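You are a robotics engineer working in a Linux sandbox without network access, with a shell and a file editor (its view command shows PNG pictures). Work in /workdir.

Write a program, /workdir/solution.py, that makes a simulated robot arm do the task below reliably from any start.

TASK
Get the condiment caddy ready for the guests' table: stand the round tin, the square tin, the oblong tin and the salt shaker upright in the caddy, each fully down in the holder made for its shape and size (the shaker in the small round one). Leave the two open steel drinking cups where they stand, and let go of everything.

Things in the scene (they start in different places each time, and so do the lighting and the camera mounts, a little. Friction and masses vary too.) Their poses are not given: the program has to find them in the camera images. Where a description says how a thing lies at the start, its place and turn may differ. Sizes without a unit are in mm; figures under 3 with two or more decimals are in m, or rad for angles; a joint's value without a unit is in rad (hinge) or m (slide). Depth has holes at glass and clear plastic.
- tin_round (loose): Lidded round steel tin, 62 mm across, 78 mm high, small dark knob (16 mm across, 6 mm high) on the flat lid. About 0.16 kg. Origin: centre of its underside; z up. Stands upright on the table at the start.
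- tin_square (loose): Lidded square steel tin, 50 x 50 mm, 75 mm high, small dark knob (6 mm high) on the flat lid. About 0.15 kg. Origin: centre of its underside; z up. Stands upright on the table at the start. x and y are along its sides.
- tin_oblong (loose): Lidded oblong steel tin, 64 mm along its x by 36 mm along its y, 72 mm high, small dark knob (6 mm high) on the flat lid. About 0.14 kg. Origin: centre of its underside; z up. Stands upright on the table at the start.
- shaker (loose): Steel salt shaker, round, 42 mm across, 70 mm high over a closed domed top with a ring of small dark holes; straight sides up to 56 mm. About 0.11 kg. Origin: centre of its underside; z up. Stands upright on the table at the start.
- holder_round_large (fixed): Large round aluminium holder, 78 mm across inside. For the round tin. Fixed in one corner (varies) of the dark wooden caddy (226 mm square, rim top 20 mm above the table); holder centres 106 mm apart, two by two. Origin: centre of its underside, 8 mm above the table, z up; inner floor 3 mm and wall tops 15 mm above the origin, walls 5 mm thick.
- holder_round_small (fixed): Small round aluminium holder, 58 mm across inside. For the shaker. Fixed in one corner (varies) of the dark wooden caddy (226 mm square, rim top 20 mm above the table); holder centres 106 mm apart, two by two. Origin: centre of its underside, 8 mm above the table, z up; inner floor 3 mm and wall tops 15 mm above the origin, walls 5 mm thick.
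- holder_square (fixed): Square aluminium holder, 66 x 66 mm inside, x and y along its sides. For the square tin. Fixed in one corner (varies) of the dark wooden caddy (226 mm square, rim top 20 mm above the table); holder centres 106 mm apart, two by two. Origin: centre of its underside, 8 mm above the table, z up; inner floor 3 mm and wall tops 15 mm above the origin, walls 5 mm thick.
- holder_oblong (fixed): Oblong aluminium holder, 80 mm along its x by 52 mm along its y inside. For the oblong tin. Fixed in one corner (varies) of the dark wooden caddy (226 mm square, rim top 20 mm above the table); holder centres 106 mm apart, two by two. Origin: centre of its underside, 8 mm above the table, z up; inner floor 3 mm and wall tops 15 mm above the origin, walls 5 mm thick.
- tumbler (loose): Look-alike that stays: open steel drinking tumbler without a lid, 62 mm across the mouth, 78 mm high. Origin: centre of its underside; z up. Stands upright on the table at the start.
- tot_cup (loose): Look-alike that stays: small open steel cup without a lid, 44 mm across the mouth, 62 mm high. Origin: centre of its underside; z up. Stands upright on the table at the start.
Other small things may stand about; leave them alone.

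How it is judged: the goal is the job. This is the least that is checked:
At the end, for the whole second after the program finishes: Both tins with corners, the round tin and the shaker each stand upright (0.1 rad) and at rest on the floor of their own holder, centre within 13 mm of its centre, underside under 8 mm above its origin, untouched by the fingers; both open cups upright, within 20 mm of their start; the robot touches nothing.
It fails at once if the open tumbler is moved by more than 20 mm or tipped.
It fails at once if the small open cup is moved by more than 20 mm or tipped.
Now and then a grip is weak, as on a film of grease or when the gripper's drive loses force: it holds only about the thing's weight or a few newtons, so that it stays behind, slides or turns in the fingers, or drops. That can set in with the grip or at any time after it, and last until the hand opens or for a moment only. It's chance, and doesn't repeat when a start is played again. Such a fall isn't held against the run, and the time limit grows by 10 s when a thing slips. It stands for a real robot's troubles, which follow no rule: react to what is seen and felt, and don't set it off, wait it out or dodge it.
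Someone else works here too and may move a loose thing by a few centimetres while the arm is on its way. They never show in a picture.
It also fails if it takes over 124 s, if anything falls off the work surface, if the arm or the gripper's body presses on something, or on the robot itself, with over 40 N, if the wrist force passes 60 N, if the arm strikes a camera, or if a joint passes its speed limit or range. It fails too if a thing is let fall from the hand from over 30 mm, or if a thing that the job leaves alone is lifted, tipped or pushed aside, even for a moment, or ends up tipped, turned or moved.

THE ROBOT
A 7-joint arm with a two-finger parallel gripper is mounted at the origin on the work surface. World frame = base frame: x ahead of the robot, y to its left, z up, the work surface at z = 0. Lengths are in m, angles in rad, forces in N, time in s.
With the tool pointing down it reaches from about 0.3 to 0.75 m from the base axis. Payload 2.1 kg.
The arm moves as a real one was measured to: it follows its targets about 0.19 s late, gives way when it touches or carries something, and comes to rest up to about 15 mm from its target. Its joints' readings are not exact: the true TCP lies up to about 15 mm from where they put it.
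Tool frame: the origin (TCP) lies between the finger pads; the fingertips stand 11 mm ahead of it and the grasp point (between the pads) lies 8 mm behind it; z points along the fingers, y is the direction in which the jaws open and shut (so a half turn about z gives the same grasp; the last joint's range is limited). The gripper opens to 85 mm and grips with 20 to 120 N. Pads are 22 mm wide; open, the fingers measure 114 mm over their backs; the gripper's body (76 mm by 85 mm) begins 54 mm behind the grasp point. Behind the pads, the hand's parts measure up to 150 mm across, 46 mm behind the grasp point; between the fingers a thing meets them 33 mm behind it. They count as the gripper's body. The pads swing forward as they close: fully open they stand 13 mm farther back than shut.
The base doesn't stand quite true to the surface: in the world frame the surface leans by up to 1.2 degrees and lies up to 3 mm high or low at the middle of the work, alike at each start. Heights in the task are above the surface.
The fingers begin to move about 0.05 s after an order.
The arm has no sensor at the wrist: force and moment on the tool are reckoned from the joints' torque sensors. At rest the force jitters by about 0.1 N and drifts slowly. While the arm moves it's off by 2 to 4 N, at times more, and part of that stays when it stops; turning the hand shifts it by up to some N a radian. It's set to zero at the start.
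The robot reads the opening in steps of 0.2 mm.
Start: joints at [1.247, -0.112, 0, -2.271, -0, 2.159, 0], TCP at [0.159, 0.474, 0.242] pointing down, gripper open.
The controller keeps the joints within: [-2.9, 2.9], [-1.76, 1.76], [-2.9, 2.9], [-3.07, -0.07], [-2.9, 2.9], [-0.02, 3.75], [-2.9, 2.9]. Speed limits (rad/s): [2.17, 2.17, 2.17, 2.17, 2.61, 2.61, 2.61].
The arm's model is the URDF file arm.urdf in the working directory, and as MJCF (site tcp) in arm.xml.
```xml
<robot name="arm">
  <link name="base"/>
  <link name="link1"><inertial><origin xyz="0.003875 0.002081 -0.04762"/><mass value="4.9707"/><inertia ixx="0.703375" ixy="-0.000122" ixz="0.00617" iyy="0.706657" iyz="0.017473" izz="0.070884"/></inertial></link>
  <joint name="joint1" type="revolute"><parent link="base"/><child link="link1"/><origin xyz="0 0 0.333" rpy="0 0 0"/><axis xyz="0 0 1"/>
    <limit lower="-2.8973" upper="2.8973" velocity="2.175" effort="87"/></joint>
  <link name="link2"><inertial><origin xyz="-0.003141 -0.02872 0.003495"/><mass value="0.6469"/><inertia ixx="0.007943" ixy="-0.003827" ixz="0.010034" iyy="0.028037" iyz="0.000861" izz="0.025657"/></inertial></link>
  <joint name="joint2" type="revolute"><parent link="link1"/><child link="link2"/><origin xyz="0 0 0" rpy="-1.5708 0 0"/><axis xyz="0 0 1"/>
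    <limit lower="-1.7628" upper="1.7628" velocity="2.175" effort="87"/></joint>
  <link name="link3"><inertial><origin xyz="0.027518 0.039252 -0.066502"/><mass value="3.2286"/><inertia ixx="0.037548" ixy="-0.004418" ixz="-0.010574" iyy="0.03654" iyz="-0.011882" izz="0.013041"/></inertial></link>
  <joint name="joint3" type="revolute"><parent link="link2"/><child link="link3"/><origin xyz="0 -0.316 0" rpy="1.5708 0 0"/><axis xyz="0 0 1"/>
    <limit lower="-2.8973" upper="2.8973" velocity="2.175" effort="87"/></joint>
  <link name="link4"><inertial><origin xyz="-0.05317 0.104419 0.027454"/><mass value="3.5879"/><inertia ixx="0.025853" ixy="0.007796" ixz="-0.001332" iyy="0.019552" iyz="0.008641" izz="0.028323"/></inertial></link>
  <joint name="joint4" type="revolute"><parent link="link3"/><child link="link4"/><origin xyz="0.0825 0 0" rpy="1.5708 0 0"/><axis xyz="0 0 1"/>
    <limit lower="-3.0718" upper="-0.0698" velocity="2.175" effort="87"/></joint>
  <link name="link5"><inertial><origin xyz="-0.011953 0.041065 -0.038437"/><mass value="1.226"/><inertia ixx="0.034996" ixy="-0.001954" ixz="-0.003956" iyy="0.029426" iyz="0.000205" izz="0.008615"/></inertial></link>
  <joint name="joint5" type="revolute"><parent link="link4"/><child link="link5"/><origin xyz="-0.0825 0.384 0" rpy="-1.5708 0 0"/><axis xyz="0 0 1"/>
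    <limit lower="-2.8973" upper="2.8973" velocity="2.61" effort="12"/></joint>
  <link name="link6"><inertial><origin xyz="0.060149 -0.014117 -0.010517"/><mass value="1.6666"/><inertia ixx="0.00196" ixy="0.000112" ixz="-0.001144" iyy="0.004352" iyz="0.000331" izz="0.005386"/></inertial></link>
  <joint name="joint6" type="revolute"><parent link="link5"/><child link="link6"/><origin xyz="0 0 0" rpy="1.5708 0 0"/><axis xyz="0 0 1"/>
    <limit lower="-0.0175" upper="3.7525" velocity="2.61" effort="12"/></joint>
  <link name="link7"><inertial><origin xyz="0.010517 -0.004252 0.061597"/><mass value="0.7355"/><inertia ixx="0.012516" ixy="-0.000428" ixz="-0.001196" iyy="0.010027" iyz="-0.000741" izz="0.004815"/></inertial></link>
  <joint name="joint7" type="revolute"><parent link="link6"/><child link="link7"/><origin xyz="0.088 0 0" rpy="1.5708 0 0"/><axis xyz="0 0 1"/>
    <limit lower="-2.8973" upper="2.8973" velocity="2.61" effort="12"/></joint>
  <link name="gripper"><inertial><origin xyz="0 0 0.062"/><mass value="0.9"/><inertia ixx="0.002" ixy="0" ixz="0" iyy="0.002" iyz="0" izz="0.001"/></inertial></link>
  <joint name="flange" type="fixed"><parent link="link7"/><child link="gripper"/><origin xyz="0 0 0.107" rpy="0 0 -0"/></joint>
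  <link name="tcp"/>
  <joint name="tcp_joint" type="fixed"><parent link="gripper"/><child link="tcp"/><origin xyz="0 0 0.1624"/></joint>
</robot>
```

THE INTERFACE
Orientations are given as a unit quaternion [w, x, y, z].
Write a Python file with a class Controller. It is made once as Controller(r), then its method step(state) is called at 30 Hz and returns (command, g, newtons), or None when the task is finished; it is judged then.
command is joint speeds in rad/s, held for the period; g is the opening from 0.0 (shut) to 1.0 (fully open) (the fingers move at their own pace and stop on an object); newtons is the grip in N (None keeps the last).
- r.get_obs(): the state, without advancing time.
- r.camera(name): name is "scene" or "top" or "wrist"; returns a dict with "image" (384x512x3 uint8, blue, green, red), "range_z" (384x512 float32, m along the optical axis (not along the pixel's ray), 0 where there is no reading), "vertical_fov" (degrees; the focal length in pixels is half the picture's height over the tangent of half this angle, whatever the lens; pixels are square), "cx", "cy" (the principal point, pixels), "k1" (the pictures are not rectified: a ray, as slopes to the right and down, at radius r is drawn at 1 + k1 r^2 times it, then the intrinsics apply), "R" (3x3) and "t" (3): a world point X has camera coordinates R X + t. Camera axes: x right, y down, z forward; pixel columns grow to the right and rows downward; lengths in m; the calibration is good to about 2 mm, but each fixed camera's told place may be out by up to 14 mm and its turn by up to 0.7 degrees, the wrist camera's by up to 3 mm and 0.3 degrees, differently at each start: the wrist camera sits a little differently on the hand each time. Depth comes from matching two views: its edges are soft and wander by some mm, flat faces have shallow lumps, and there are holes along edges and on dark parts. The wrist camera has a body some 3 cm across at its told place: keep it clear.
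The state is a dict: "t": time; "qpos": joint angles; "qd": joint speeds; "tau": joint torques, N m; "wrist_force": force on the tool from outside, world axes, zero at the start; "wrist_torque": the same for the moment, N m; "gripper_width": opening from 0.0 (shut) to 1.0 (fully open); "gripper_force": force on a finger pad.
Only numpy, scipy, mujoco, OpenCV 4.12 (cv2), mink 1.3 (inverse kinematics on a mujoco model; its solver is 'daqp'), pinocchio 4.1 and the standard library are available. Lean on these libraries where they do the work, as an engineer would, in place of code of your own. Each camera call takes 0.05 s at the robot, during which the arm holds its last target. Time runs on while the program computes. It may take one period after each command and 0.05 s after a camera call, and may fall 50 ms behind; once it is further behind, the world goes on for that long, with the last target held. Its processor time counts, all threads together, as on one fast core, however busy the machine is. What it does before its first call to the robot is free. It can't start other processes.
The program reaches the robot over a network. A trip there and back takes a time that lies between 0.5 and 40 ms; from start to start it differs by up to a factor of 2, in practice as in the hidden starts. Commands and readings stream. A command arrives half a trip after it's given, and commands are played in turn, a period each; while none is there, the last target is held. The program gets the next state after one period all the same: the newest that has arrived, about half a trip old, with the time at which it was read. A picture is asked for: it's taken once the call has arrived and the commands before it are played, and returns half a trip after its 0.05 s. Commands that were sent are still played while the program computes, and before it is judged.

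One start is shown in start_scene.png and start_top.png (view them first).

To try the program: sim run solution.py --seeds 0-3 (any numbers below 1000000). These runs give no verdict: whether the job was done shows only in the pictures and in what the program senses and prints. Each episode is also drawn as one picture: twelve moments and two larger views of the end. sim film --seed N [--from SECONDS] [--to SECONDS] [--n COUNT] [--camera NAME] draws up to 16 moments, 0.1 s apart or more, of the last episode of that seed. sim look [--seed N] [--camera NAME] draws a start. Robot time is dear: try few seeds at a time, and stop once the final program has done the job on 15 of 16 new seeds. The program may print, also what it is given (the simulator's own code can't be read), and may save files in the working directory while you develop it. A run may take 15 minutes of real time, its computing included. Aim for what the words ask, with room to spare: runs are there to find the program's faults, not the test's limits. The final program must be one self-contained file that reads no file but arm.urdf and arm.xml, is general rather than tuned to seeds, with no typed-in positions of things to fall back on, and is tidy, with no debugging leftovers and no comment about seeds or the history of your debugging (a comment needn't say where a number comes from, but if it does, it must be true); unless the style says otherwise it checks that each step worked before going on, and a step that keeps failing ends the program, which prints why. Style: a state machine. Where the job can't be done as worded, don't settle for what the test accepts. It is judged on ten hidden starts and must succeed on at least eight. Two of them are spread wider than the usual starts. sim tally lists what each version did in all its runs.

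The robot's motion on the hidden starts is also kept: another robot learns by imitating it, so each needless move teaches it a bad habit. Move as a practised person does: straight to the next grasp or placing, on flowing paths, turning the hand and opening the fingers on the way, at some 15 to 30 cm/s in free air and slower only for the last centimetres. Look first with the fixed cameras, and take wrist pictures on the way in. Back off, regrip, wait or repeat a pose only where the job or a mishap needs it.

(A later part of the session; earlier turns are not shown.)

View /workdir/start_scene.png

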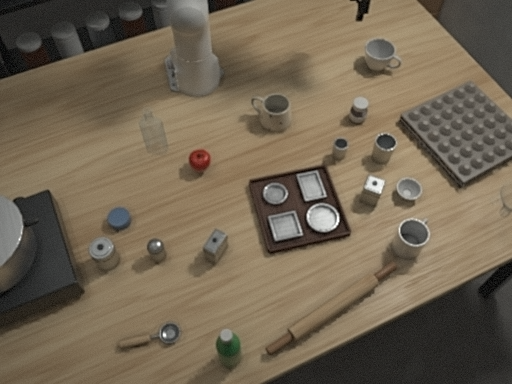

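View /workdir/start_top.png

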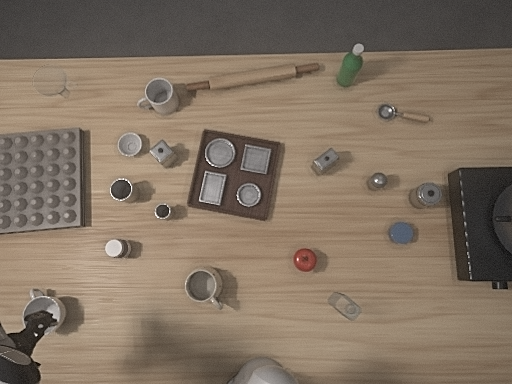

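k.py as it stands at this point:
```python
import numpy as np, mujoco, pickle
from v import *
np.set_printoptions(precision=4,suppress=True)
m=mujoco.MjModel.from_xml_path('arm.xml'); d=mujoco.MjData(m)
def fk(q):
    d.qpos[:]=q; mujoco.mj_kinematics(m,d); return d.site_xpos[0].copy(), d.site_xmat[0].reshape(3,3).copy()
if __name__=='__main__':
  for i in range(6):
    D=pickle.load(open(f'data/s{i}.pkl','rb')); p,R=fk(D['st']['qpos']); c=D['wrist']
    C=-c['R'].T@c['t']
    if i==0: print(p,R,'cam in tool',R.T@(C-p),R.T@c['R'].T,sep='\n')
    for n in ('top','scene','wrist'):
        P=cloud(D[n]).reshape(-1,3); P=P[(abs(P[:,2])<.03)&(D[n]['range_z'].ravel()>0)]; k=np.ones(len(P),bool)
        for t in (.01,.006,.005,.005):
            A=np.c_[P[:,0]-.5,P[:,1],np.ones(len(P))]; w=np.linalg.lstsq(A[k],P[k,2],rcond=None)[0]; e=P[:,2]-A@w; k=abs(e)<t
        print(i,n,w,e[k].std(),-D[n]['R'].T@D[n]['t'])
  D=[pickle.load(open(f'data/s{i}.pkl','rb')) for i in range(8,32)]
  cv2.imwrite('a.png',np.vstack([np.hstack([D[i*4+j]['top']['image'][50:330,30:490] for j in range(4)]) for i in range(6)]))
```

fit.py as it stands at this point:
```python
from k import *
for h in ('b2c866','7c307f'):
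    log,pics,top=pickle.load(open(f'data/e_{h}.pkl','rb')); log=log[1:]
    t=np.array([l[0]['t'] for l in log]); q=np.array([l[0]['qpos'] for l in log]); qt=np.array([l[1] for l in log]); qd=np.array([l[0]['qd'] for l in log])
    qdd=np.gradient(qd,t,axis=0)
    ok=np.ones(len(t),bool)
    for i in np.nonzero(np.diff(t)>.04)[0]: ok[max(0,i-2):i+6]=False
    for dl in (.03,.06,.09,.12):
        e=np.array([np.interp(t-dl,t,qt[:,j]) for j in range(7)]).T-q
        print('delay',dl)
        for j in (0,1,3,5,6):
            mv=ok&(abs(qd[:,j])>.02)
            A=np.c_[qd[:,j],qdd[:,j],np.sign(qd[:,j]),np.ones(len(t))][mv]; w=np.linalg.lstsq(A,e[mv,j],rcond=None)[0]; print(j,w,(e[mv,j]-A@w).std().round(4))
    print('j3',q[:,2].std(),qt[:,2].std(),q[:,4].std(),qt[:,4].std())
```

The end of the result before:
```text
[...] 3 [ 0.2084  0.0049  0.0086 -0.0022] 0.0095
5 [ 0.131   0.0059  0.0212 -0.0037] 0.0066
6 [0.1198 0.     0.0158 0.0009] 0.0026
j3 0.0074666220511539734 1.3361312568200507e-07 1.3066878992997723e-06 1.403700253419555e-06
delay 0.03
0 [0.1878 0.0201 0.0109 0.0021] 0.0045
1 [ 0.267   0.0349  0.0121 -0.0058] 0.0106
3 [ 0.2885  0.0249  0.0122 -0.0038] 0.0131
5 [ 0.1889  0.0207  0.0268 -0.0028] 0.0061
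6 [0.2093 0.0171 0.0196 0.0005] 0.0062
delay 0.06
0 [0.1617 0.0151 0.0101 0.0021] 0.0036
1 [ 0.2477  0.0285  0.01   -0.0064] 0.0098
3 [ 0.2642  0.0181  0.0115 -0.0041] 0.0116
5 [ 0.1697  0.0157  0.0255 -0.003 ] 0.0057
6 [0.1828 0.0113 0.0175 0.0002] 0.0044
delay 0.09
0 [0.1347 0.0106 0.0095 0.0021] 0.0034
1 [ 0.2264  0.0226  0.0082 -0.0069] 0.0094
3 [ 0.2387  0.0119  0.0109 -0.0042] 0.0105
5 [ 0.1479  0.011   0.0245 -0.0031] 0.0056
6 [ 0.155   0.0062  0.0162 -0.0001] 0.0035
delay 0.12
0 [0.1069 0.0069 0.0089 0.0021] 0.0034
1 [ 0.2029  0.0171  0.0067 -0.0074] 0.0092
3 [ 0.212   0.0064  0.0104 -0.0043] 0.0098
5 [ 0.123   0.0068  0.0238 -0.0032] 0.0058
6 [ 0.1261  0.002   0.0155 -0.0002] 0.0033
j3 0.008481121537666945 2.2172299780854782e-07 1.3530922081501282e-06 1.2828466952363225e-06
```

```bash
cd /workdir; cat > fit2.py <<'E'
from k import *
from scipy.optimize import least_squares
def JM(q):
    d.qpos[:]=q; mujoco.mj_forward(m,d); J=np.zeros((6,7)); mujoco.mj_jacSite(m,d,J[:3],J[3:],0); M=np.zeros((7,7)); 
    for j in range(7): mujoco.mj_mulM(m,d,M[j],np.eye(7)[j])
    return J,M
for h in ('b2c866','7c307f'):
    log,pics,top=pickle.load(open(f'data/e_{h}.pkl','rb')); log=log[1:]
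    t=np.array([l[0]['t'] for l in log]); q=np.array([l[0]['qpos'] for l in log]); qt=np.array([l[1] for l in log]); qd=np.array([l[0]['qd'] for l in log])
    qdd=np.gradient(qd,t,axis=0)
    ok=np.ones(len(t),bool)
    for i in np.nonzero(np.diff(t)>.04)[0]: ok[max(0,i-2):i+5]=False
    J,M=map(np.array,zip(*[JM(a) for a in q]))
    mv=ok[:,None]&(abs(qd)>.02); print(mv.sum(0))
    def res(x):
        Kq=x[:7]; Dq=x[7:14]; f=x[14:21]; Kx=np.repeat(x[21:23],3); Dx=np.repeat(x[23:25],3)
        e=np.array([np.interp(t-x[25],t,qt[:,j]) for j in range(7)]).T-q
        K=np.diag(Kq)+np.einsum('nij,i,nik->njk',J,Kx,J); D=np.diag(Dq)+np.einsum('nij,i,nik->njk',J,Dx,J)
        r=np.einsum('njk,nk->nj',K,e)-np.einsum('njk,nk->nj',D,qd)-np.einsum('njk,nk->nj',M,qdd)-f*np.sign(qd)-x[26:33]
        return np.r_[r[mv],(x[:7]-x0[:7])*.1]
    x0=np.r_[40,30,50,25,35,25,10,4,6,5,5,3,2,1,[.5]*7,750,15,37,2,.06,[0]*7].astype(float)
    s=least_squares(res,x0); x=s.x; print(x[:7],x[7:14],x[14:21],x[21:26],x[26:],s.fun.std(),res(x0).std(),sep='\n')
E
python fit2.py
```

```text
[206 460  14 358   0 341 360]
[46.7656 36.3765 49.8752  4.628  35.     27.7936 -1.7348]
[     7.3242      7.7188     -0.0651      2.4442 -22473.4762      3.5164
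     -0.3516]
[      0.595        0.8471  101542.2659       0.3513 -142222.2332
       0.7156       0.1497]
[228.2506  10.8191  26.1156   1.8215   0.0756]
[      0.1339      -0.6992 -101541.4484       0.3124 -223375.8827
       0.0223      -0.0437]
0.194491796445557
4.633670394069614
[199 473  12 375   0 401 383]
[47.5403 36.3261 49.6509  5.86   35.     29.4663  0.8261]
[     6.8814      7.687      25.87        2.6848 -58544.5644      4.2022
      0.2712]
[     0.6467      0.8855     -0.4519      0.3706 109817.969       0.6504
      0.1441]
[249.2349   8.9265  28.3463   1.2723   0.0884]
[     0.153      -0.7406      0.1523      0.3594 127532.3242      0.0099
     -0.0114]
0.18793049253220068
4.847489003731116
```

```bash
cd /workdir; cat > per.py <<'E'
import functools
from dataclasses import dataclass
import cv2, numpy as np
from scipy.optimize import least_squares, linear_sum_assignment
cv2.setNumThreads(1)

@functools.lru_cache(maxsize=None)
def pixel_rays(shape, focal, cx, cy, k1):
    rows, cols = np.indices(shape, dtype=np.float32)
    matrix = np.array([[focal, 0, cx], [0, focal, cy], [0, 0, 1]])
    slopes = cv2.undistortPoints(np.dstack([cols, rows]).reshape(-1, 1, 2), matrix, np.array([k1, 0, 0, 0]))
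    return np.dstack([slopes.reshape(*shape, 2), np.ones(shape, np.float32)])

def fit_table(points, tol):
    rng = np.random.default_rng(0)
    points = points[np.abs(points[:, 2]) < 0.045].astype(float)
    rows = np.c_[points[:, :2], np.ones(len(points))]
    triples = rng.integers(len(points), size=(80, 3))
    planes = (np.linalg.pinv(rows[triples]) @ points[triples, 2:])[..., 0]
    above = points[:, 2] - planes @ rows.T
    score = (np.abs(above) < tol).sum(1) - 3 * (above < -2 * tol).sum(1)
    plane = planes[np.argmax(score - 1e6 * (np.abs(planes[:, :2]).max(1) > 0.07))]
    for _ in range(3):
        near = np.abs(points[:, 2] - rows @ plane) < tol
        plane = np.linalg.lstsq(rows[near], points[near, 2], rcond=None)[0]
    return plane

class View:
    def __init__(s,shot,tol):
        s.image=shot['image']; z=shot['range_z']; s.R,s.t=shot['R'],shot['t']; s.eye=-s.R.T@s.t
        s.f=z.shape[0]/2/np.tan(np.radians(shot['vertical_fov'])/2); s.c=np.array([shot['cx'],shot['cy']]); s.k1=shot['k1']
        s.points=cv2.transform(pixel_rays(z.shape,s.f,*s.c,s.k1)*z[...,None],np.c_[s.R.T,s.eye]); s.valid=z>0
        s.plane=fit_table(s.points[::9,::9][s.valid[::9,::9]],tol)
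        s.h=cv2.transform(s.points,np.array([[-s.plane[0],-s.plane[1],1,-s.plane[2]]])); s.h[~s.valid]=np.nan
        s.grey=cv2.cvtColor(s.image,cv2.COLOR_BGR2GRAY).astype('f4')
    def pix(s,xy,h):
        P=np.concatenate([xy,(xy@s.plane[:2]+s.plane[2]+h)[...,None]],-1)@s.R.T+s.t; x=P[...,:2]/P[...,2:]
        return (x*(1+s.k1*(x*x).sum(-1,keepdims=True))*s.f+s.c).astype('f4')
    def ortho(s,img,c,h,half,step,interp=cv2.INTER_LINEAR):
        a=np.arange(-half,half+1e-6,step); g=np.stack(np.meshgrid(a,a),-1)+c
        return cv2.remap(img,s.pix(g,h),None,interp,borderValue=np.nan if img.dtype!='u1' else 0)
E
cat > t1.py <<'E'
from per import *
import pickle,time
np.set_printoptions(precision=1,suppress=True,linewidth=200)
F=[];ims=[]
for i in range(32):
    D=pickle.load(open(f'data/s{i}.pkl','rb')); t=time.time(); v=View(D['top'],.005)
    n,L,st,_=cv2.connectedComponentsWithStats((v.h>.055).astype('u1'))
    for j in range(1,n):
        if not 25<st[j,4]<1500: continue
        m=L==j; P=v.points[m]; h=v.h[m]; top=np.percentile(h,80); k=h>top-.012; c=P[k,:2].mean(0)
        if top>.1: continue
        O=v.ortho(v.h,c,top,.05,.002,cv2.INTER_NEAREST); G=v.ortho(v.grey,c,top,.05,.002); C=v.ortho(v.image,c,top,.05,.002)
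        a=np.arange(-25,26)*2; r=np.hypot(*np.meshgrid(a,a))
        ker=(r<=5)/(r<=5).sum(); ring=(r>=11)&(r<=15); ring=ring/ring.sum(); lg=np.log(np.nan_to_num(G)+5)
        resp=cv2.filter2D(lg,-1,(ring-ker)[17:34,17:34]); resp[r>12]=-9
        col=C[r<15].mean(0); ev=np.sqrt(np.linalg.eigvalsh(np.cov(P[k,:2].T))*12)*1e3
        F.append([i,*c*1e3,np.nanmedian(O[r<10])*1e3,*ev,resp.max()*100,(col.max()-col.min())/col.max()*100,np.isnan(O[r<32]).mean()*100])
F=np.array(F); print(len(F))
for f in F[np.lexsort((F[:,4].round(-1),F[:,3].round(-1),F[:,6]>30))]: 
    if f[3]>45: print(f)
log,pics,top=pickle.load(open('data/e_7c307f.pkl','rb'))
for k in (13,15,7,9,19,21,25,27):
    t=time.time(); v=View(pics[k][1],.002); print(time.time()-t)
    n,L,st,_=cv2.connectedComponentsWithStats(((v.h>.055)&(v.h<.1)).astype('u1'))
    for j in range(1,n):
        if st[j,4]<800: continue
        m=L==j; P=v.points[m]; h=v.h[m]; top=np.percentile(h,80); c=P[h>top-.006,:2].mean(0); r=np.linalg.norm(v.points[...,:2]-c,axis=-1)
        print(k,c*1e3,np.array([np.nanmedian(v.h[(abs(r-x)<.001)&(v.h>.02)]) for x in np.arange(1,34,2)*.001])*1e3)
E
python t1.py 2>/dev/null
```

```text
410
[  3.  287.9 119.5  51.9   9.4  47.3  20.4  17.1  10.7]
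[   5.   492.8 -381.    51.5    9.3   34.2   20.2   16.3    8.1]
[ 14.  186.8 540.9  52.7  11.7  49.1  13.8   8.1  15.1]
[ 16.  191.8 521.6  54.6  13.9  55.1  14.8   5.3  20.6]
[ 18.  205.3 533.   51.7  14.   55.    9.   12.   10.8]
[ 24.  174.5 528.9  46.7  13.4  23.1  19.2  17.   19.4]
[  4.  243.3 126.6  45.8  24.4 101.1  28.7  17.1   7.8]
[ 10.  211.5 607.8  54.6  23.8  79.2  15.8   6.8  19. ]
[ 10.  208.9 527.1  53.   15.6  52.5   4.5  10.7  18.5]
[ 17.  267.9 142.9  48.8  17.9  69.   15.8  14.2   5.2]
[ 22.  195.5 522.9  51.7  19.6  68.8   9.   11.6  24.8]
[ 25.  237.4 120.1  52.2  22.6 100.3  25.   14.8   8.4]
[ 28.  193.5 544.1  53.8  15.2  56.7  22.2   7.1  18. ]
[  5.  248.7 124.8  50.5  32.1 103.3  15.5  14.1   8.7]
[ 12.  765.5 329.6  47.1  29.7  74.9  19.7   6.3   5. ]
[ 28.  246.  135.7  51.9  34.8 118.6  27.2  14.7   7.3]
[ 30.  827.4 338.3  53.4  31.4  69.6  17.7   7.8   6.2]
[  6.  867.2 342.3  54.9  36.3  80.8   2.5   6.1   6.1]
[   0.   465.6 -275.5   55.2    9.2   35.3   19.5    8.1    5.8]
[  1.  194.8 547.8  59.6  14.6  48.4  22.8   8.8  15.1]
[  4.  541.3 588.9  56.5  13.2  22.2  16.9  11.    0. ]
[  4.  447.1 580.8  55.6  14.4  23.2   8.6  11.1   0. ]
[  5.  205.2 523.7  64.1  12.5  37.2  19.    6.7  24.5]
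[   6.   570.8 -444.    57.2   14.8   44.9   21.     9.8    0. ]
[  8.  691.5 541.8  56.4  12.1  22.9  22.5  10.8   0.5]
[  8.  504.2 531.   56.9  14.4  17.5  23.2  10.4   1. ]
[   8.   505.4 -464.9   56.8   13.8   49.7   19.6    3.1   11.6]
[  8.  452.9 523.1  56.6  14.2  18.9  15.6  10.    0.3]
[  9.  602.8 547.6  56.8  14.3  19.6  15.8  11.8   0.5]
[  9.  554.6 636.1  56.4  12.3  18.1  29.6  11.8   0.5]
[ 11.  651.8 288.1  57.3  12.2  37.6  17.4   7.4  10.8]
[ 12.  545.5 635.3  56.4  14.1  19.7  10.6   9.8   0.5]
[ 12.  206.1 540.4  57.2  11.9  50.2  15.3   7.1  16.6]
[ 13.  205.3 537.5  56.6  15.   48.7   4.6   9.2  16.9]
[ 14.  670.6 655.3  56.   12.9  19.1  13.   10.2   0. ]
[ 15.  678.4 651.3  56.5  14.5  18.6  15.4  12.    3.7]
[ 15.  661.1 337.7  55.3  10.   31.1  27.7   8.4   6.1]
[ 17.  613.  646.   55.9  13.7  21.7  25.2   9.7   0.5]
[  17.   513.5 -353.8   58.8   13.7   52.7   18.6    7.5   11. ]
[ 17.  186.2 541.5  56.2  11.   53.5  12.4   7.   20.4]
[ 17.  206.6 133.3  63.5   9.9  38.2  27.7  16.7  10.8]
[ 19.  686.7 663.   56.8  13.9  18.9  21.2  11.4   0.1]
[ 19.  446.8 684.7  56.8  14.2  15.1   5.3  10.7  23.7]
[ 20.  577.7 629.1  55.5  12.9  20.8  13.6   9.3   0. ]
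[ 21.  217.2 541.   62.5  14.4  42.2  18.9  12.6  18.8]
[ 23.  643.9 533.8  57.3  13.9  16.6  15.8  10.6   0.1]
[ 26.  573.5 636.3  56.4  13.   21.2  18.1  10.2   1.3]
[ 26.  537.7 543.3  56.   12.1  19.6  23.1  10.4   0. ]
[  29.   524.4 -449.3   58.1   13.1   39.    25.7    1.5    6.6]
[ 29.  194.8 525.3  55.4  13.1  52.4  20.2  12.5  17. ]
[ 31.  540.6 357.   57.2  11.7  48.8  25.5   8.2  10.3]
[ 31.  509.  633.8  56.1  13.7  19.9   7.7  10.8   1.3]
[  1.  435.2 591.3  55.9  15.3  22.   16.   10.9   0.6]
[  2.  599.4 595.4  56.8  15.1  18.2  25.1   7.3   0.6]
[  3.  684.9 590.3  56.2  15.5  18.6  18.3   9.4   0.1]
[  3.  208.  605.2  62.7  20.5  72.   11.8   6.6  29. ]
[  4.  803.6 370.9  64.5  21.3  61.1  12.8   8.8  10.5]
[  4.  683.5 553.2  57.7  17.2  25.9  24.7  11.6   2. ]
[  5.  840.  351.9  56.4  24.5  80.2  19.9   3.   11.1]
[  6.  678.2 547.8  56.1  16.3  20.6  15.5  11.5   1.5]
[  6.  669.4 643.9  55.3  15.3  21.4  11.7  10.9   0.3]
[  7.  848.4 319.9  62.7  24.4  75.7  29.8   7.   15.4]
[  8.  640.7 537.7  57.3  17.2  24.3  16.7  10.5   0.8]
[  8.  553.3 529.9  58.1  15.8  18.6  20.6  10.4   0.9]
[   9.   534.  -386.4   56.8   16.7   36.7   28.8    2.7    7.8]
[ 10.  793.4 318.   60.3  22.9  65.4  17.    8.6   6.3]
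[ 11.  850.8 324.6  62.   24.9  80.1   4.1   4.2   8.2]
[ 11.  193.6 605.7  62.6  23.9  79.4   7.    5.4  30.1]
[ 12.  483.8 459.7  55.2  15.9  42.9  17.1   4.2  11.3]
[ 15.  677.9 602.8  57.9  15.5  21.5  24.9  11.9   0.9]
[ 16.  575.3 568.1  57.4  15.8  22.   14.6   9.4   0.4]
[ 17.  808.4 330.6  55.7  24.9  60.   19.5   8.1   3.8]
[ 17.  198.2 623.4  57.6  24.   83.5  25.7   7.   18.4]
[ 18.  838.4 334.5  61.4  24.7  59.8  11.8   5.6   8.6]
[ 19.  850.8 394.1  63.9  23.5  71.2   6.6   6.9  14.1]
[ 19.  209.2 546.   58.5  16.8  61.4  18.6   8.6  15. ]
[ 20.  444.2 618.8  57.4  16.1  23.6  12.7   9.9   0.3]
[ 20.  197.1 520.4  62.   18.6  45.7   6.8   9.9  24.7]
[ 22.  535.8 675.   57.7  15.2  21.1  24.3   9.7   1.3]
[ 23.  237.4 112.4  55.3  23.9  80.2  19.8  15.7   7.3]
[ 23.  201.  520.7  56.3  16.3  34.8  11.7  10.3  18.3]
[ 25.  581.7 537.8  57.4  15.3  21.4   5.2   9.6   0.1]
[ 25.  433.1 620.8  57.5  15.6  16.2  20.7   9.4   0. ]
[ 28.  198.7 619.2  58.   16.8  52.1  13.6   4.7  21.3]
[ 29.  210.7 607.5  55.8  24.4  63.9  21.2  10.7  21.3]
[ 31.  703.8 557.4  58.4  17.   23.3  16.7  11.6   0.1]
[  0.  884.5 325.9  62.9  28.6  75.6  16.4   7.6  11.5]
[  0.  832.3 291.4  58.9  30.8  68.8  17.1  12.1   7.2]
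[  0.  229.5 608.4  58.9  28.7  66.5  26.4   6.1  26.6]
[  1.  883.1 356.8  61.5  26.7  80.1   8.3   6.1  19.7]
[  1.  833.  325.3  64.8  27.9  59.6  14.8   8.9  11.7]
[  2.  833.  294.2  64.7  27.7  75.1  19.9   8.7   8.1]
[  2.  216.9 612.4  59.1  27.9  82.9  22.    5.   24.7]
[  3.  830.  384.2  64.8  28.9  76.2  28.4   9.4  10.1]
[  3.  784.1 348.   64.3  27.   69.6  23.5  11.3  13.2]
[  6.  200.6 603.1  59.7  27.6  71.1   5.3   4.5  20.7]
[  7.  792.2 285.7  61.8  25.6  63.1  12.7  14.9   5.2]
[  8.  881.1 350.5  60.8  26.8  67.1   3.5   2.6  17.4]
[  8.  827.3 325.1  61.6  29.8  65.3  17.7   6.    6.7]
[  8.  233.9 114.3  59.5  25.5  75.7  21.4  16.   16.8]
[  9.  805.9 342.1  63.1  27.4  64.8  20.   10.7   5.9]
[ 13.  866.7 359.1  60.1  27.8  72.   17.8   5.6  14.4]
[ 13.  222.1 619.4  63.3  30.7  63.7  21.    8.1  20.3]
[ 14.  833.9 369.   57.9  32.7  86.4  17.5   3.3   9.5]
[ 14.  785.  333.3  59.6  25.5  59.6  15.8   7.6   3.9]
[ 14.  194.  620.6  61.6  32.3  77.5   6.3   3.6  25.3]
[ 15.  861.8 318.6  59.7  31.3  71.8  23.    9.    7.8]
[ 18.  889.3 363.7  58.7  29.2  81.1   3.8   2.1  17. ]
[ 19.  216.3 620.5  58.3  31.   74.8   5.8   3.6  18.2]
[ 21.  214.6 622.   57.3  27.5  82.8  21.7   6.6  27.2]
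[ 23.  764.4 239.2  58.2  25.8  58.4  11.2  13.2  15.3]
[ 25.  846.2 364.   62.4  31.3  77.5  15.5   8.    7.6]
[ 26.  832.1 363.6  64.5  28.2  75.1   4.4   2.8  18.2]
[ 26.  781.8 335.1  61.5  25.2  68.8  23.6   5.1   7.6]
[ 27.  848.9 375.1  57.8  31.6  76.   19.1   3.4   6.2]
[ 27.  215.3 603.9  60.3  25.7  73.8  20.9   5.9  27.4]
[ 29.  869.8 335.7  59.1  33.7  77.1  24.1   8.1  17.9]
[ 30.  876.9 374.5  61.5  30.6  73.5   7.9   5.3  12.7]
[ 31.  862.3 373.   64.1  35.3  74.4   3.6   6.6   5.9]
[   0.   630.9 -303.2   68.3   20.9   29.7   19.5    3.3    1.4]
[  2.  885.5 324.1  66.3  22.7  71.8  27.8   4.9  11.1]
[   7.   428.2 -272.5   67.8   23.6   30.5   26.7    5.5   10.5]
[  9.  856.5 384.4  67.6  21.4  75.3  18.4   8.2   4.9]
[   9.   434.9 -209.7   69.2   24.6   32.2   26.8    6.3    4.4]
[  9.  245.7 125.4  69.8  21.3  56.   25.6  18.9  17.9]
[ 10.  840.8 359.   67.4  24.8  66.9  16.1   4.6  14.8]
[  11.   530.2 -293.5   68.1   20.7   28.1   21.4    8.3   10.6]
[ 12.  812.2 368.1  65.7  23.1  75.8   1.8   3.4   6.4]
[ 13.  819.7 316.9  68.4  24.3  63.1  17.4  10.    7.9]
[  14.   585.6 -284.5   67.    23.9   31.4   20.2    3.    12. ]
[ 16.  841.5 288.1  65.8  24.   67.1   4.2   7.   10.7]
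[ 16.  782.8 258.6  66.2  20.6  60.2  19.3   9.2   8.1]
[ 17.  861.9 360.2  68.   24.2  68.   12.7   3.    6.9]
[ 17.  348.3 323.8  67.2  23.8  33.9  28.3   4.1   3.8]
[ 20.  623.3 190.1  70.7  23.8  30.1  27.3   3.    9.6]
[ 24.  838.2 413.7  66.4  23.8  67.2  20.5   6.   10.7]
[ 24.  792.2 371.6  65.4  22.8  65.4  20.9  10.1  14.5]
[ 24.  498.4 327.7  69.4  24.3  30.3  25.6   4.6   5. ]
[ 26.  455.7 334.6  68.7  24.7  31.8  18.7   5.1   6.7]
[ 27.  800.4 340.6  70.   23.4  56.8  12.    9.6  12.4]
[ 31.  813.  334.6  71.   22.1  62.6  22.9   9.1  14. ]
[  31.   603.8 -192.2   71.    23.8   28.4   22.8    5.9    6.3]
[  1.  526.9 248.2  69.3  25.3  31.8  18.7   3.2   7.2]
[  2.  411.4 399.   72.4  34.5  42.5   3.2   2.5  18.9]
[  4.  846.4 415.4  67.5  27.4  71.    5.9   4.6  10.2]
[   4.   389.6 -255.6   68.1   29.1   33.8   21.8    5.3    2.8]
[  5.  790.  322.1  67.9  27.3  56.9  20.1   8.2   4.2]
[  6.  816.8 304.   66.4  28.6  64.2  13.4   9.   11.1]
[  6.  562.6 168.3  68.3  27.   33.2  24.9   7.1   5.4]
[  7.  360.7 406.   74.3  31.4  41.3   2.5   2.   20.4]
[  8.  404.4 342.9  74.7  33.1  40.7   4.5   6.   30.4]
[ 11.  797.7 291.5  67.4  26.8  63.1  13.    6.8  11.9]
[ 11.  334.4 396.5  74.5  32.1  41.3   3.5   5.6  21.8]
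[ 12.  552.9 386.   66.6  27.2  33.9  20.8   2.9   4.7]
[ 15.  806.3 295.4  69.9  28.2  71.1  15.   11.5   9. ]
[  15.   575.2 -258.6   67.8   27.5   31.5   24.4    6.1    4.5]
[  16.   541.  -367.7   67.5   26.1   32.9   19.9    4.     4. ]
[ 16.  386.9 389.   73.8  32.1  44.3   3.    1.8  22.2]
[ 17.  391.6 416.   73.9  33.9  37.9   3.    4.7  19.7]
[ 19.  802.4 351.   66.7  25.2  69.2  21.5  10.4   8.8]
[ 20.  862.8 337.4  68.9  25.3  68.7   3.    2.7   5. ]
[ 20.  808.8 300.8  72.1  26.1  58.5  25.4   5.2   7.1]
[ 20.  351.4 405.4  74.   34.2  41.3   2.7   2.   27.7]
[ 21.  881.5 331.4  66.1  29.5  68.7  27.3  10.5  12.4]
[ 21.  829.7 298.9  68.6  28.5  67.3  27.3  12.7   4.8]
[ 21.  442.2 407.6  74.6  31.2  41.3   3.    3.2  18.4]
[ 22.  777.5 345.1  71.3  26.7  64.2  19.6  11.7  13.2]
[ 22.  585.2 375.1  68.1  27.   33.4  28.6   2.8   9.7]
[ 23.  362.8 386.8  68.2  29.   31.4  24.5   3.6   4.5]
[ 25.  796.  326.1  69.6  27.   61.4  13.   11.2   7.1]
[ 25.  353.6 381.2  72.1  30.7  39.5   2.7   3.3  24.8]
[ 26.  258.2 381.8  73.1  32.1  37.4   3.    2.9  29.4]
[ 28.  816.4 447.9  70.1  29.9  75.   23.7   3.7   8.3]
[ 28.  770.1 411.4  67.   25.5  59.   12.    8.4   9.2]
[ 29.  820.1 304.5  69.5  26.7  68.2  23.6  11.3   4.2]
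[ 29.  379.3 388.6  74.2  33.7  40.4   2.6   3.1  28.4]
[ 30.  506.9 277.2  67.   25.3  30.7   9.5   7.8   5.3]
[ 31.  416.6 352.8  74.4  32.4  43.8   3.5   2.3  26.4]
[  3.  372.9 388.1  74.   35.   38.3   3.    4.6  29. ]
[ 10.  395.9 351.8  74.1  35.5  40.6   2.6   4.7  26.2]
[ 23.  443.7 333.8  74.4  36.1  37.8   2.7   5.1  24.3]
[ 27.  461.1 412.1  70.5  35.   40.3   2.2   5.1  25.5]
[ 22.  162.  517.2  82.    4.2  51.3  18.3  14.3  36.7]
[  0.  425.4 413.1  75.6  33.8  42.1   2.5   2.3  24.1]
[  1.  352.7 396.8  76.6  29.8  31.1   4.    5.3  26.1]
[  5.  392.6 401.6  75.2  32.   38.    3.    1.8  26.9]
[  6.  361.2 336.3  76.6  33.9  36.    3.6   4.   23. ]
[  9.  388.7 373.7  77.6  32.8  37.7   2.9   5.5  26.7]
[ 12.  387.1 426.1  75.7  34.8  39.9   3.7   2.8  20.7]
[ 13.  406.6 379.   75.3  33.9  40.5   3.    2.1  26.5]
[ 15.  287.8 524.8  77.   35.   46.    2.6   4.7  20.6]
[ 18.  374.9 411.4  76.3  29.8  42.1   2.5   3.1  29.1]
[ 19.  438.2 361.6  76.5  33.9  36.2   2.5   3.4  19.3]
[ 22.  361.7 407.   76.3  35.   38.6   1.8   2.4  27. ]
[ 24.  415.7 405.   75.9  31.7  43.5   3.1   3.   23.7]
[ 28.  377.3 420.9  75.7  32.4  37.7   4.3   3.5  29.1]
[ 30.  427.3 423.8  77.8  33.9  39.2   3.4   3.9  24.5]
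[  4.  400.2 419.3  77.7  35.4  40.7   3.7   3.6  25.2]
[ 14.  383.6 352.2  76.2  36.4  39.    2.6   2.5  23.7]
[29.  39.  39.9 91.8  8.  40.6  4.2  9.4 35.4]
[  7.  535.3 404.5  54.6  10.9  45.3  53.3   3.9   6.9]
[ 22.  295.7 132.7  52.6   7.3  33.8  35.   17.4  10.5]
[  26.   511.  -385.2   54.3   12.1   42.2   38.9    8.5    5.7]
[  30.   512.2 -416.8   54.4    9.5   41.6   52.5   10.4   17.5]
[  2.  286.2 127.   48.6  16.9  71.3  37.2  16.2   6.2]
[ 11.  233.9 119.2  50.8  18.9  93.7  32.1  18.1   9.8]
[ 18.  284.1 128.3  47.4  15.7  66.2  33.   18.   10.5]
[ 24.  227.  136.7  46.5  24.8  86.8  50.4  16.3   6.2]
[ 26.  227.7 124.   52.   21.   84.8  30.1  17.8  10.5]
[ 16.  245.6 113.8  49.4  26.4 110.6  49.7  13.5   7.9]
[ 30.  236.8 118.1  46.9  30.6  94.2  36.1  15.7   9.5]
[ 23.  820.6 269.1  48.9  35.2  82.4  30.6   3.8  10.8]
[ 29.  253.5 121.9  54.6  38.3 110.4  30.6  15.7  16. ]
[  0.  507.4 671.8  58.   14.8  16.9 131.2  10.9  38.3]
[  1.  489.7 596.7  56.5  13.8  17.3  43.7  10.9   0. ]
[  1.  147.5 553.6  57.1   6.5  47.5  44.8  12.8  27.9]
[  2.  596.4 634.7  56.1  12.4  20.5  37.7   9.    0.3]
[  2.  496.4 672.8  56.4  13.4  20.3  44.5   9.1  20.3]
[  2.  455.5 625.1  56.2  13.3  16.6  47.8  10.4   0.9]
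[  3.  637.3 303.9  58.9  14.7  41.   57.3   8.8   5.5]
[   4.   618.2 -253.3   55.1   13.4   45.5   43.4    5.5    9.2]
[  5.  539.8 668.2  55.4  12.9  21.   34.3   9.5  18.3]
[   5.   512.4 -430.    56.2   12.7   37.9   32.2    5.8   10.5]
[  7.  626.5 594.3  59.4  13.2  18.7  33.9   9.6   0.5]
[  7.  536.7 585.   56.7  13.7  18.2  35.7   9.9   0.4]
[  9.  699.9 552.   58.7  14.4  22.9  35.3  12.8   1.5]
[  9.  214.5 536.1  58.7  13.1  45.   32.4   6.8  26.5]
[ 11.  420.6 713.2  57.5  13.3  15.  115.9  11.5  37.6]
[ 12.  294.7 145.7  55.5  10.6  56.2  47.1  15.1   9.1]
[ 12.  224.1 134.4  58.8   9.9  41.   30.3  16.8  15.1]
[ 14.  669.4 709.7  56.3  13.8  20.2  35.3  10.5  25.7]
[ 15.  576.9 730.3  57.2  12.3  19.8 125.3  10.8  38.3]
[ 15.  486.  718.5  60.   14.   24.4 125.3  10.6  40.2]
[ 16.  436.2 703.8  56.3  11.4  17.5 119.9   9.8  35.1]
[  23.   668.5 -334.6   57.7   12.8   34.8   62.6    4.3    3. ]
[ 26.  226.7 613.2  59.   14.1  26.2  82.7  10.7  10.6]
[ 27.  201.1 521.2  59.6   7.3  29.5  65.8   9.2  33.7]
[ 28.  474.1 729.3  63.   10.2  21.7 118.9   9.7  42.2]
[  30.   495.3 -365.3   58.9   12.5   32.5   67.    12.5    8.8]
[  0.  596.4 679.8  57.3  15.7  18.8 133.9  10.7  37.2]
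[  0.  503.9 621.9  58.2  15.3  20.1  33.7  10.5   2. ]
[  1.  671.2 613.7  57.9  15.3  20.6  31.6  11.3   3.3]
[  2.  697.6 544.9  56.2  17.6  19.5  39.8  10.4   1.6]
[  2.  549.3 633.4  56.4  15.5  19.3  39.9   8.1   0.3]
[  3.  529.1 713.2  57.8  17.4  19.8  44.4  10.6  19.9]
[ 11.  465.  716.6  56.8  16.   16.5 115.5  11.1  33.5]
[ 11.  172.9 514.7  58.1  21.7  39.3  43.2  14.2  18.3]
[ 18.  446.8 715.9  57.   15.2  16.3 127.3  10.   35.7]
[ 21.  553.  419.3  56.6  16.6  40.2  37.5  12.9  14.8]
[ 22.  579.6 633.   56.9  15.6  22.7  39.8   9.8   0.5]
[ 22.  223.8 117.8  59.4  17.4  54.9  49.1  15.2   9.5]
[ 24.  655.7 746.6  58.7  15.2  17.9 125.   11.   41.1]
[ 24.  437.1 587.6  58.2  17.7  19.1  40.7  10.9   0.3]
[  25.   531.6 -399.7   55.4   19.5   51.1   41.4   12.     6.2]
[ 28.  565.9 738.1  60.7  20.   22.3 112.2   9.4  33.9]
[   6.   324.1 -120.4   64.    34.3   44.9   43.6   50.9    1. ]
[  7.  241.4 116.9  55.2  25.8  75.   45.2  17.9   5. ]
[  7.  173.8 516.2  64.5  29.   30.   60.9  17.2  22.8]
[  8.  201.  604.8  63.   26.7  73.8  31.2   3.6  32. ]
[   9.   338.7 -104.7   63.4   31.4   41.9   88.7   55.6    7.9]
[  15.   327.6 -108.    59.9   32.6   38.4   50.1   50.4    9.1]
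[  18.   331.7 -109.1   62.1   33.2   42.2   42.5   57.7    1.9]
[ 26.  174.1 616.3  62.9  34.2  47.6  66.7   4.5  21.3]
[ 27.  240.5 115.6  60.8  27.8  61.2  40.   15.5  11.6]
[   3.   326.6 -127.6   60.9   39.9   53.    51.2   56.6    5.4]
[   4.   322.8 -114.4   63.5   36.4   45.8   49.2   56.5    8.6]
[   5.   326.4 -115.1   60.7   39.6   42.    65.    56.3    2.5]
[   7.   327.9 -122.4   63.1   38.6   46.    51.2   57.5    3. ]
[   8.   330.5 -121.1   63.8   39.6   46.8   56.    53.2    1.9]
[  11.   315.9 -116.3   64.    36.7   42.7   52.3   54.9    3.7]
[  13.   336.8 -105.6   63.1   37.5   41.4   55.8   52.3    4.7]
[  14.   324.3 -105.3   61.7   38.    40.3   60.5   58.4    7.8]
[  16.   321.1 -126.9   64.    38.5   43.    76.3   45.5    3.3]
[  17.   316.  -102.6   62.2   40.    43.9   45.8   52.     1.6]
[  20.   327.9 -126.8   62.2   43.4   47.7   41.2   47.8    6.8]
[  21.   337.9 -106.1   62.5   37.1   41.    58.    54.8    3.3]
[  22.   321.5 -117.6   61.8   40.4   43.9   62.4   58.6    3.4]
[  23.   323.6 -122.5   61.9   37.5   41.6   57.8   58.7    7.6]
[ 24.  321.6 -99.2  64.6  35.6  48.2  56.1  60.    3.2]
[  28.   323.8 -104.7   61.8   37.4   45.1   60.    59.4    0.4]
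[  29.   328.7 -117.9   63.1   42.2   44.4   56.4   57.2    1.3]
[  31.   340.1 -112.7   63.5   38.    46.9   51.8   50.3    5.5]
[  2.  233.5 124.   67.8  12.9  36.7  60.1  16.8  18.5]
[  3.  221.3 111.9  65.8   8.3  35.6  44.8  15.8  16.5]
[ 18.  230.5 128.2  65.8  14.5  33.3  37.8  16.6  10.8]
[ 20.  216.1 110.4  65.5  12.1  44.4  35.7  18.1  13.6]
[  5.  559.  350.1  69.2  22.4  31.4  47.4   3.8   9.7]
[ 10.  415.  426.   66.8  24.3  28.4  37.5   4.2   5.5]
[ 13.  593.3 338.4  68.1  24.8  32.6  40.9   4.5   9.3]
[  18.   392.6 -324.2   72.5   24.5   30.    31.9    2.7    4.8]
[  19.   693.9 -160.8   69.3   24.1   31.    31.4    5.3    3.9]
[ 28.  484.  407.   71.3  23.1  26.5  38.4   6.4  10. ]
[   0.   560.1 -200.6   70.7   28.6   56.9   80.5    1.1    4.5]
[   1.   378.4 -256.7   73.5   26.8   51.2   65.4    0.4    3.7]
[  1.  193.9 625.3  69.3  29.2  77.1 123.8   6.4  27.9]
[  2.  409.2 297.7  68.6  27.   28.2  36.2   6.    5.3]
[   3.   532.8 -387.    66.6   25.1   32.    38.7    6.9   14. ]
[  4.  545.8 410.1  73.2  29.8  59.1  84.1   3.4   7.9]
[   5.   514.6 -297.    74.7   29.    52.6   88.4    3.2    9.5]
[   6.   610.1 -316.7   72.4   26.6   55.5   72.6    5.1    8.8]
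[  8.  505.9 402.7  74.6  25.2  64.7  99.8   1.8   9.1]
[  8.  481.9 300.4  66.8  25.8  29.2  40.4   1.1   5.9]
[   9.   526.6 -206.4   74.3   30.1   55.5   97.2    2.     5.5]
[  9.  219.9 615.1  74.7  32.4  76.5 144.8   8.   29.4]
[ 10.  490.  290.2  73.5  28.9  53.8  51.9   2.8   9.5]
[  11.   337.2 -246.9   72.2   28.8   59.5   93.6    1.9   11. ]
[ 12.  450.  276.6  73.4  30.8  56.4 114.5   1.6   1.8]
[  16.   475.5 -285.6   74.7   29.6   60.   101.6    1.4    9.7]
[  17.   409.6 -207.5   74.4   26.9   65.1   53.7    3.6    1.9]
[ 18.  581.  243.6  71.5  26.1  57.2  80.2   1.1   2.3]
[ 19.  577.  329.9  74.3  30.9  54.2  74.5   4.2   4.5]
[  20.   628.7 -308.3   73.3   32.8   47.9   49.2    6.4   10.6]
[  21.   556.4 -274.    70.    26.    31.2   30.5    5.9    4.2]
[  21.   376.  -275.9   73.8   29.4   53.6   79.3    1.5    6.1]
[ 22.  830.7 385.2  67.8  28.5  71.4  35.4   6.6  10.2]
[ 23.  667.7 161.9  73.4  30.7  55.6  80.7   2.8   4.5]
[ 25.  463.9 426.5  68.8  31.6  33.1  33.    3.9  12.2]
[ 25.  413.8 275.1  73.   31.1  54.3  69.2   3.3   8.1]
[ 26.  535.7 189.3  71.5  28.5  57.4  62.7   1.9   3.5]
[ 27.  554.2 372.4  66.1  28.1  32.5  37.5   1.2   3.5]
[ 27.  459.5 320.7  71.8  30.6  49.3  85.    1.    6.2]
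[  29.   640.7 -216.    70.1   27.9   34.4   32.     2.2    7.9]
[ 29.  523.7 302.7  74.5  32.8  58.6  99.9   1.    5.7]
[ 30.  168.9 524.3  68.   32.7  88.4  83.3   9.6  17.8]
[   1.   538.4 -400.1   73.1   42.3   44.    70.8    1.     4.9]
[16.  31.4 37.3 76.5  2.4 26.8 87.2 15.1 42. ]
[  3.  439.7 317.8  76.3  29.6  57.   99.9   3.    2.9]
[  7.  402.3 271.3  75.3  30.8  57.2  78.2   1.4   2.8]
[ 13.  615.9 223.9  76.5  29.6  60.1  75.8   2.2   5. ]
[ 14.  385.1 193.3  76.   28.   53.1  96.1   2.4   8.4]
[ 15.  588.5 400.   75.1  25.8  66.6  83.4   3.7   3.4]
[  22.   540.  -311.    78.    29.3   57.2   81.4    2.1   11.3]
[  24.   503.3 -433.8   77.    30.    64.3   97.6    3.1    2.5]
[  28.   646.4 -155.8   76.1   27.6   42.3  105.4    1.3    6.9]
[ 30.  371.2 351.4  77.7  29.9  55.2  90.5   4.5   4.2]
[ 31.  396.4 236.9  76.2  30.9  58.1  88.9   3.8   5.2]
[  0.  657.7 306.6  76.9  41.3  46.4  94.7   1.1   9.7]
[  0.  517.2 349.7  81.5  44.2  50.5  96.    1.3   2.4]
[   2.   622.4 -308.4   79.2   41.1   47.7   95.8    1.7    9.6]
[  2.  562.5 340.6  82.7  44.4  48.7 111.9   1.3   6.7]
[   2.   529.  -420.2   78.9   36.4   52.9   82.5    2.9   14.2]
[   3.   553.5 -257.    82.7   42.6   49.3   89.2    2.7   13.4]
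[   3.   425.4 -360.8   78.6   40.1   50.8   84.3    3.     1. ]
[  4.  504.9 205.3  76.2  36.5  46.7  80.1   3.1   6.7]
[   4.   475.8 -389.4   78.6   43.9   52.4   82.     3.5    8.2]
[  5.  484.6 397.   79.5  44.7  49.9 100.    4.3   0.8]
[   6.   509.6 -179.6   77.8   43.3   48.5   81.4    4.4    9.3]
[   7.   420.8 -420.1   79.3   40.4   46.3   94.7    0.7    6.6]
[   8.   663.1 -181.9   78.8   36.4   41.8  114.7    2.7    5.2]
[  9.  660.1 252.7  83.9  44.4  45.  112.3   0.2   7.3]
[  9.  499.6 438.   77.2  36.2  46.9 119.4   0.7  11.6]
[  10.   432.  -419.8   81.8   41.6   48.6   72.     3.3    6.7]
[  10.   350.9 -277.2   78.7   36.1   46.9   64.1    2.5    8.1]
[  11.   497.9 -444.    77.7   42.2   51.4  100.     1.2    7.6]
[ 11.  451.6 368.4  81.9  45.   49.9  98.1   0.9   3.7]
[  12.   497.5 -161.1   80.8   44.1   56.7  109.3    1.2    3.7]
[  12.   427.1 -340.4   78.8   39.6   48.7  119.9    0.8    5.5]
[  13.   486.9 -234.7   81.8   40.9   45.    82.1    1.6    8.1]
[ 13.  467.9 281.9  77.7  37.7  43.1 109.8   0.8  20.6]
[ 14.  591.9 360.5  75.4  35.5  48.3  98.7   3.    7.6]
[ 14.  451.7 399.   81.5  42.6  55.7  89.1   3.    3. ]
[  15.   461.3 -274.7   80.8   41.5   47.4   80.6    0.6    9.2]
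[ 15.  366.2 391.1  77.5  41.8  46.7  84.7   3.4  10.5]
[ 16.  596.3 213.9  78.5  40.1  44.2 115.3   1.5   7.6]
[ 16.  327.7 283.8  79.7  44.1  49.  104.    1.6   1.6]
[ 17.  555.8 175.1  82.6  42.5  46.9  52.5   2.3   3.9]
[  17.   555.7 -262.2   76.5   37.1   44.6   58.9    2.5   10.1]
[  18.   543.4 -363.2   77.8   43.3   47.8  106.9    3.2    6.8]
[ 18.  516.6 338.   80.   43.7  50.6  87.8   3.3   5.7]
[ 19.  355.9 395.6  77.   36.9  48.2  63.8   4.5  17.5]
[ 20.  512.2 333.8  81.9  38.3  44.2  95.7   3.4  10.8]
[  20.   519.7 -265.5   81.4   42.2   50.7   54.9    5.1   10.2]
[ 21.  654.6 286.5  77.4  42.6  45.5  89.3   1.5  10.2]
[ 21.  526.6 308.7  83.2  41.9  52.   72.7   2.    6.1]
[  22.   455.5 -425.7   82.9   40.3   53.9   99.5    2.9    3.8]
[ 22.  469.  372.2  77.9  36.9  49.2  93.9   2.7   7.8]
[  23.   566.  -395.5   78.5   38.4   49.7  108.7    3.8   12. ]
[  23.   487.2 -169.7   79.5   43.3   46.3   86.8    4.2   11.5]
[ 24.  524.1 188.5  78.1  42.9  56.6 107.    3.    2.5]
[  24.   448.7 -261.2   76.4   38.8   47.2   91.9    4.2   10.5]
[  25.   325.4 -349.7   77.9   43.7   51.2   80.1    3.5    3.3]
[ 26.  373.9 375.4  82.   41.3  49.5  67.1   1.7  11.2]
[  26.   379.5 -172.4   77.2   37.3   43.3   73.8    1.1    8.4]
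[  27.   618.7 -207.8   79.2   41.1   51.7  104.3    2.6    5.7]
[ 27.  319.  368.3  76.5  39.2  44.6  88.5   2.    8.7]
[  28.   438.4 -192.5   81.1   38.5   43.8   97.7    1.3    1.4]
[  28.   423.7 -331.8   83.1   40.5   53.   113.5    1.3    2.9]
[ 29.  527.8 414.6  77.2  36.1  45.5 108.8   1.1  12.7]
[  30.   579.6 -335.8   81.6   44.5   47.8  124.     1.4    2. ]
[  30.   502.6 -265.2   79.4   35.7   38.4  120.     1.7   11.5]
[  31.   335.  -352.8   78.5   44.2   47.8   97.4    2.6    9. ]
[  1.  572.2 319.   80.5  47.8  50.8  68.2   1.8   1.8]
[  5.  498.2 232.2  76.3  45.2  47.5  94.8   4.3   9.7]
[  5.  195.7 603.3  78.6  49.7  70.2 145.1   2.8  30.6]
[  6.  576.7 278.5  83.2  48.6  53.8  81.3   4.7   3.2]
[  7.  579.2 238.9  80.3  45.8  48.   92.7   0.8   4. ]
[   8.   380.2 -324.2   82.7   46.4   48.6  110.6    3.1    9.3]
[  25.   638.3 -278.2   80.7   45.    52.9   71.6    1.5    2.9]
[  29.   512.9 -305.1   80.3   47.6   56.9   75.7    2.8    3.4]
[  31.   543.8 -284.7   82.7   46.6   55.   103.5    2.6    4.2]
[  19.   547.6 -362.4   86.5   46.    51.4  103.     0.3    4.8]
[ 23.  199.8 595.1  88.1  57.6  71.7 126.4   2.9  20.2]
[  0.  191.8 538.6 245.2  31.   83.1 115.2   9.1  30.6]
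0.03171873092651367
13 [424.1 291.7] [ nan  nan  nan  nan  nan  nan  nan  nan 20.9 35.1 52.2 58.1 63.8 58.5 55.6 61.  67.3]
13 [590.9 298.8] [ 83.6  83.7  83.3  82.7  80.9  80.4  80.   79.9  79.9  80.1  80.  230.1 239.1 231.4 212.4 210.1 210.7]
13 [546.3 228.9] [ 69.3  69.6  69.6  69.8  69.5  68.9  68.   66.1  55.6  54.2  57.9  55.4  53.  236.6 236.1 242.3 245.6]
0.007367610931396484
15 [430.9 285.3] [ nan  nan  nan  nan  nan 22.4 42.9 63.7 68.2 62.8 62.2 61.2 57.6 62.9 58.  51.3 54.6]
15 [586.8 304.8] [ 83.1  82.6  82.2  80.8  80.4  80.2  80.1  79.9  79.8  79.5  79.3  77.6  77.8 169.  171.7 165.7 169.5]
15 [544.3 231.6] [ 69.6  69.5  69.7  69.8  69.6  68.9  67.7  64.6  52.6  55.   57.4  56.2  58.  157.4 172.8 177.6 182.1]
0.012659311294555664
7 [554.  229.2] [69.6 69.5 69.7 69.8 69.7 69.5 68.5 66.9 64.9 60.3 48.8 41.3 32.1 24.2 21.7  nan  nan]
7 [598.9 298.6] [ 84.1 255.8 255.1 250.9 250.6  82.   80.5  80.2  80.5  80.6 208.6 209.4 205.7  78.9  76.8 208.1 220.4]
7 [430.5 299.7] [24.   nan 28.3 24.8 37.1 42.  29.9 26.5 37.4 23.5 28.5 44.6 63.7 71.1 71.7 62.5 54.6]
7 [374.5 375.4] [75.  75.  74.8 74.8 74.5 74.7 74.7 74.8 74.4 71.8 69.2 29.8 29.7 66.1 65.4 58.7 56.8]
0.010085821151733398
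9 [553.  230.8] [69.7 69.7 69.7 69.8 69.8 69.4 68.5 66.8 64.9 60.2 50.8 46.6 38.5 31.3 24.5 21.4 21.8]
9 [597.1 299.3] [ 83.9  83.9  84.5  83.7  83.7  82.7  80.9  80.2  80.1  80.   79.8  80.   79.9  77.8  77.8 134.9 142.6]
9 [441.1 301.8] [50.9 54.3 51.7 52.4 48.4 60.1 65.2 64.8 71.2 55.  53.8 56.3 60.7 56.  54.2 57.7 49.8]
9 [387.8 372.4] [74.4 74.  70.1 61.  34.2 35.1 34.4 33.1 32.6 34.2 33.7 39.9 33.7 34.1 32.5 32.6 40.7]
0.009046792984008789
19 [ 388.1 -286. ] [77.7 76.7 75.9 74.2 73.7 73.3 73.1 72.2 71.  72.  72.3 72.3 72.1 71.6 70.1 62.1 70.2]
0.006525516510009766
21 [ 388.5 -283.5] [ 77.6  77.   75.5  73.5  73.5  73.2  73.   71.3  71.8  72.2  72.   72.3  72.1  71.5  67.   63.6 154.6]
0.0055658817291259766
25 [ 524.  -567.2] [84.9 84.7 84.7 84.6 84.6 84.6 84.6 84.6 84.7 84.7 84.5 82.2 83.6 84.  84.  84.1 84.1]
25 [ 389.9 -297.4] [77.6 76.  74.2 73.7 73.5 73.2 73.  72.6 70.3 72.  72.2 72.1 71.7 70.7 59.8 55.6 43.6]
25 [ 550.4 -435.9] [ 80.9 220.4 224.4 230.3 240.2 242.3 228.3 225.6 210.2 205.5 196.3 244.7 240.2 238.4 201.8  71.3 255.6]
0.005910158157348633
27 [ 506.1 -545.2] [81.8 64.7 69.1 70.1 69.8 68.1 69.2 69.6 65.6 60.7 58.1 55.6 52.  48.6 46.7 51.8 55.4]
27 [ 396.5 -317.8] [72.9 72.3 71.5 61.7 46.8 53.1 52.5 51.2 49.8 48.  45.7 45.3 44.5 42.2 41.3 44.5 42.5]
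27 [ 550.9 -433.5] [ 80.8  80.1  79.9 142.8 164.  172.5 150.6 133.1  76.7  76.6  75.9  75.2  75.7 171.5  75.  130.9 172.6]
27 [ 597.6 -308.5] [40.9 41.2 37.2 44.4 38.8 44.4 50.3 47.6 43.4 43.5 53.1 56.  55.9 54.4 51.9 33.4 45.7]
```

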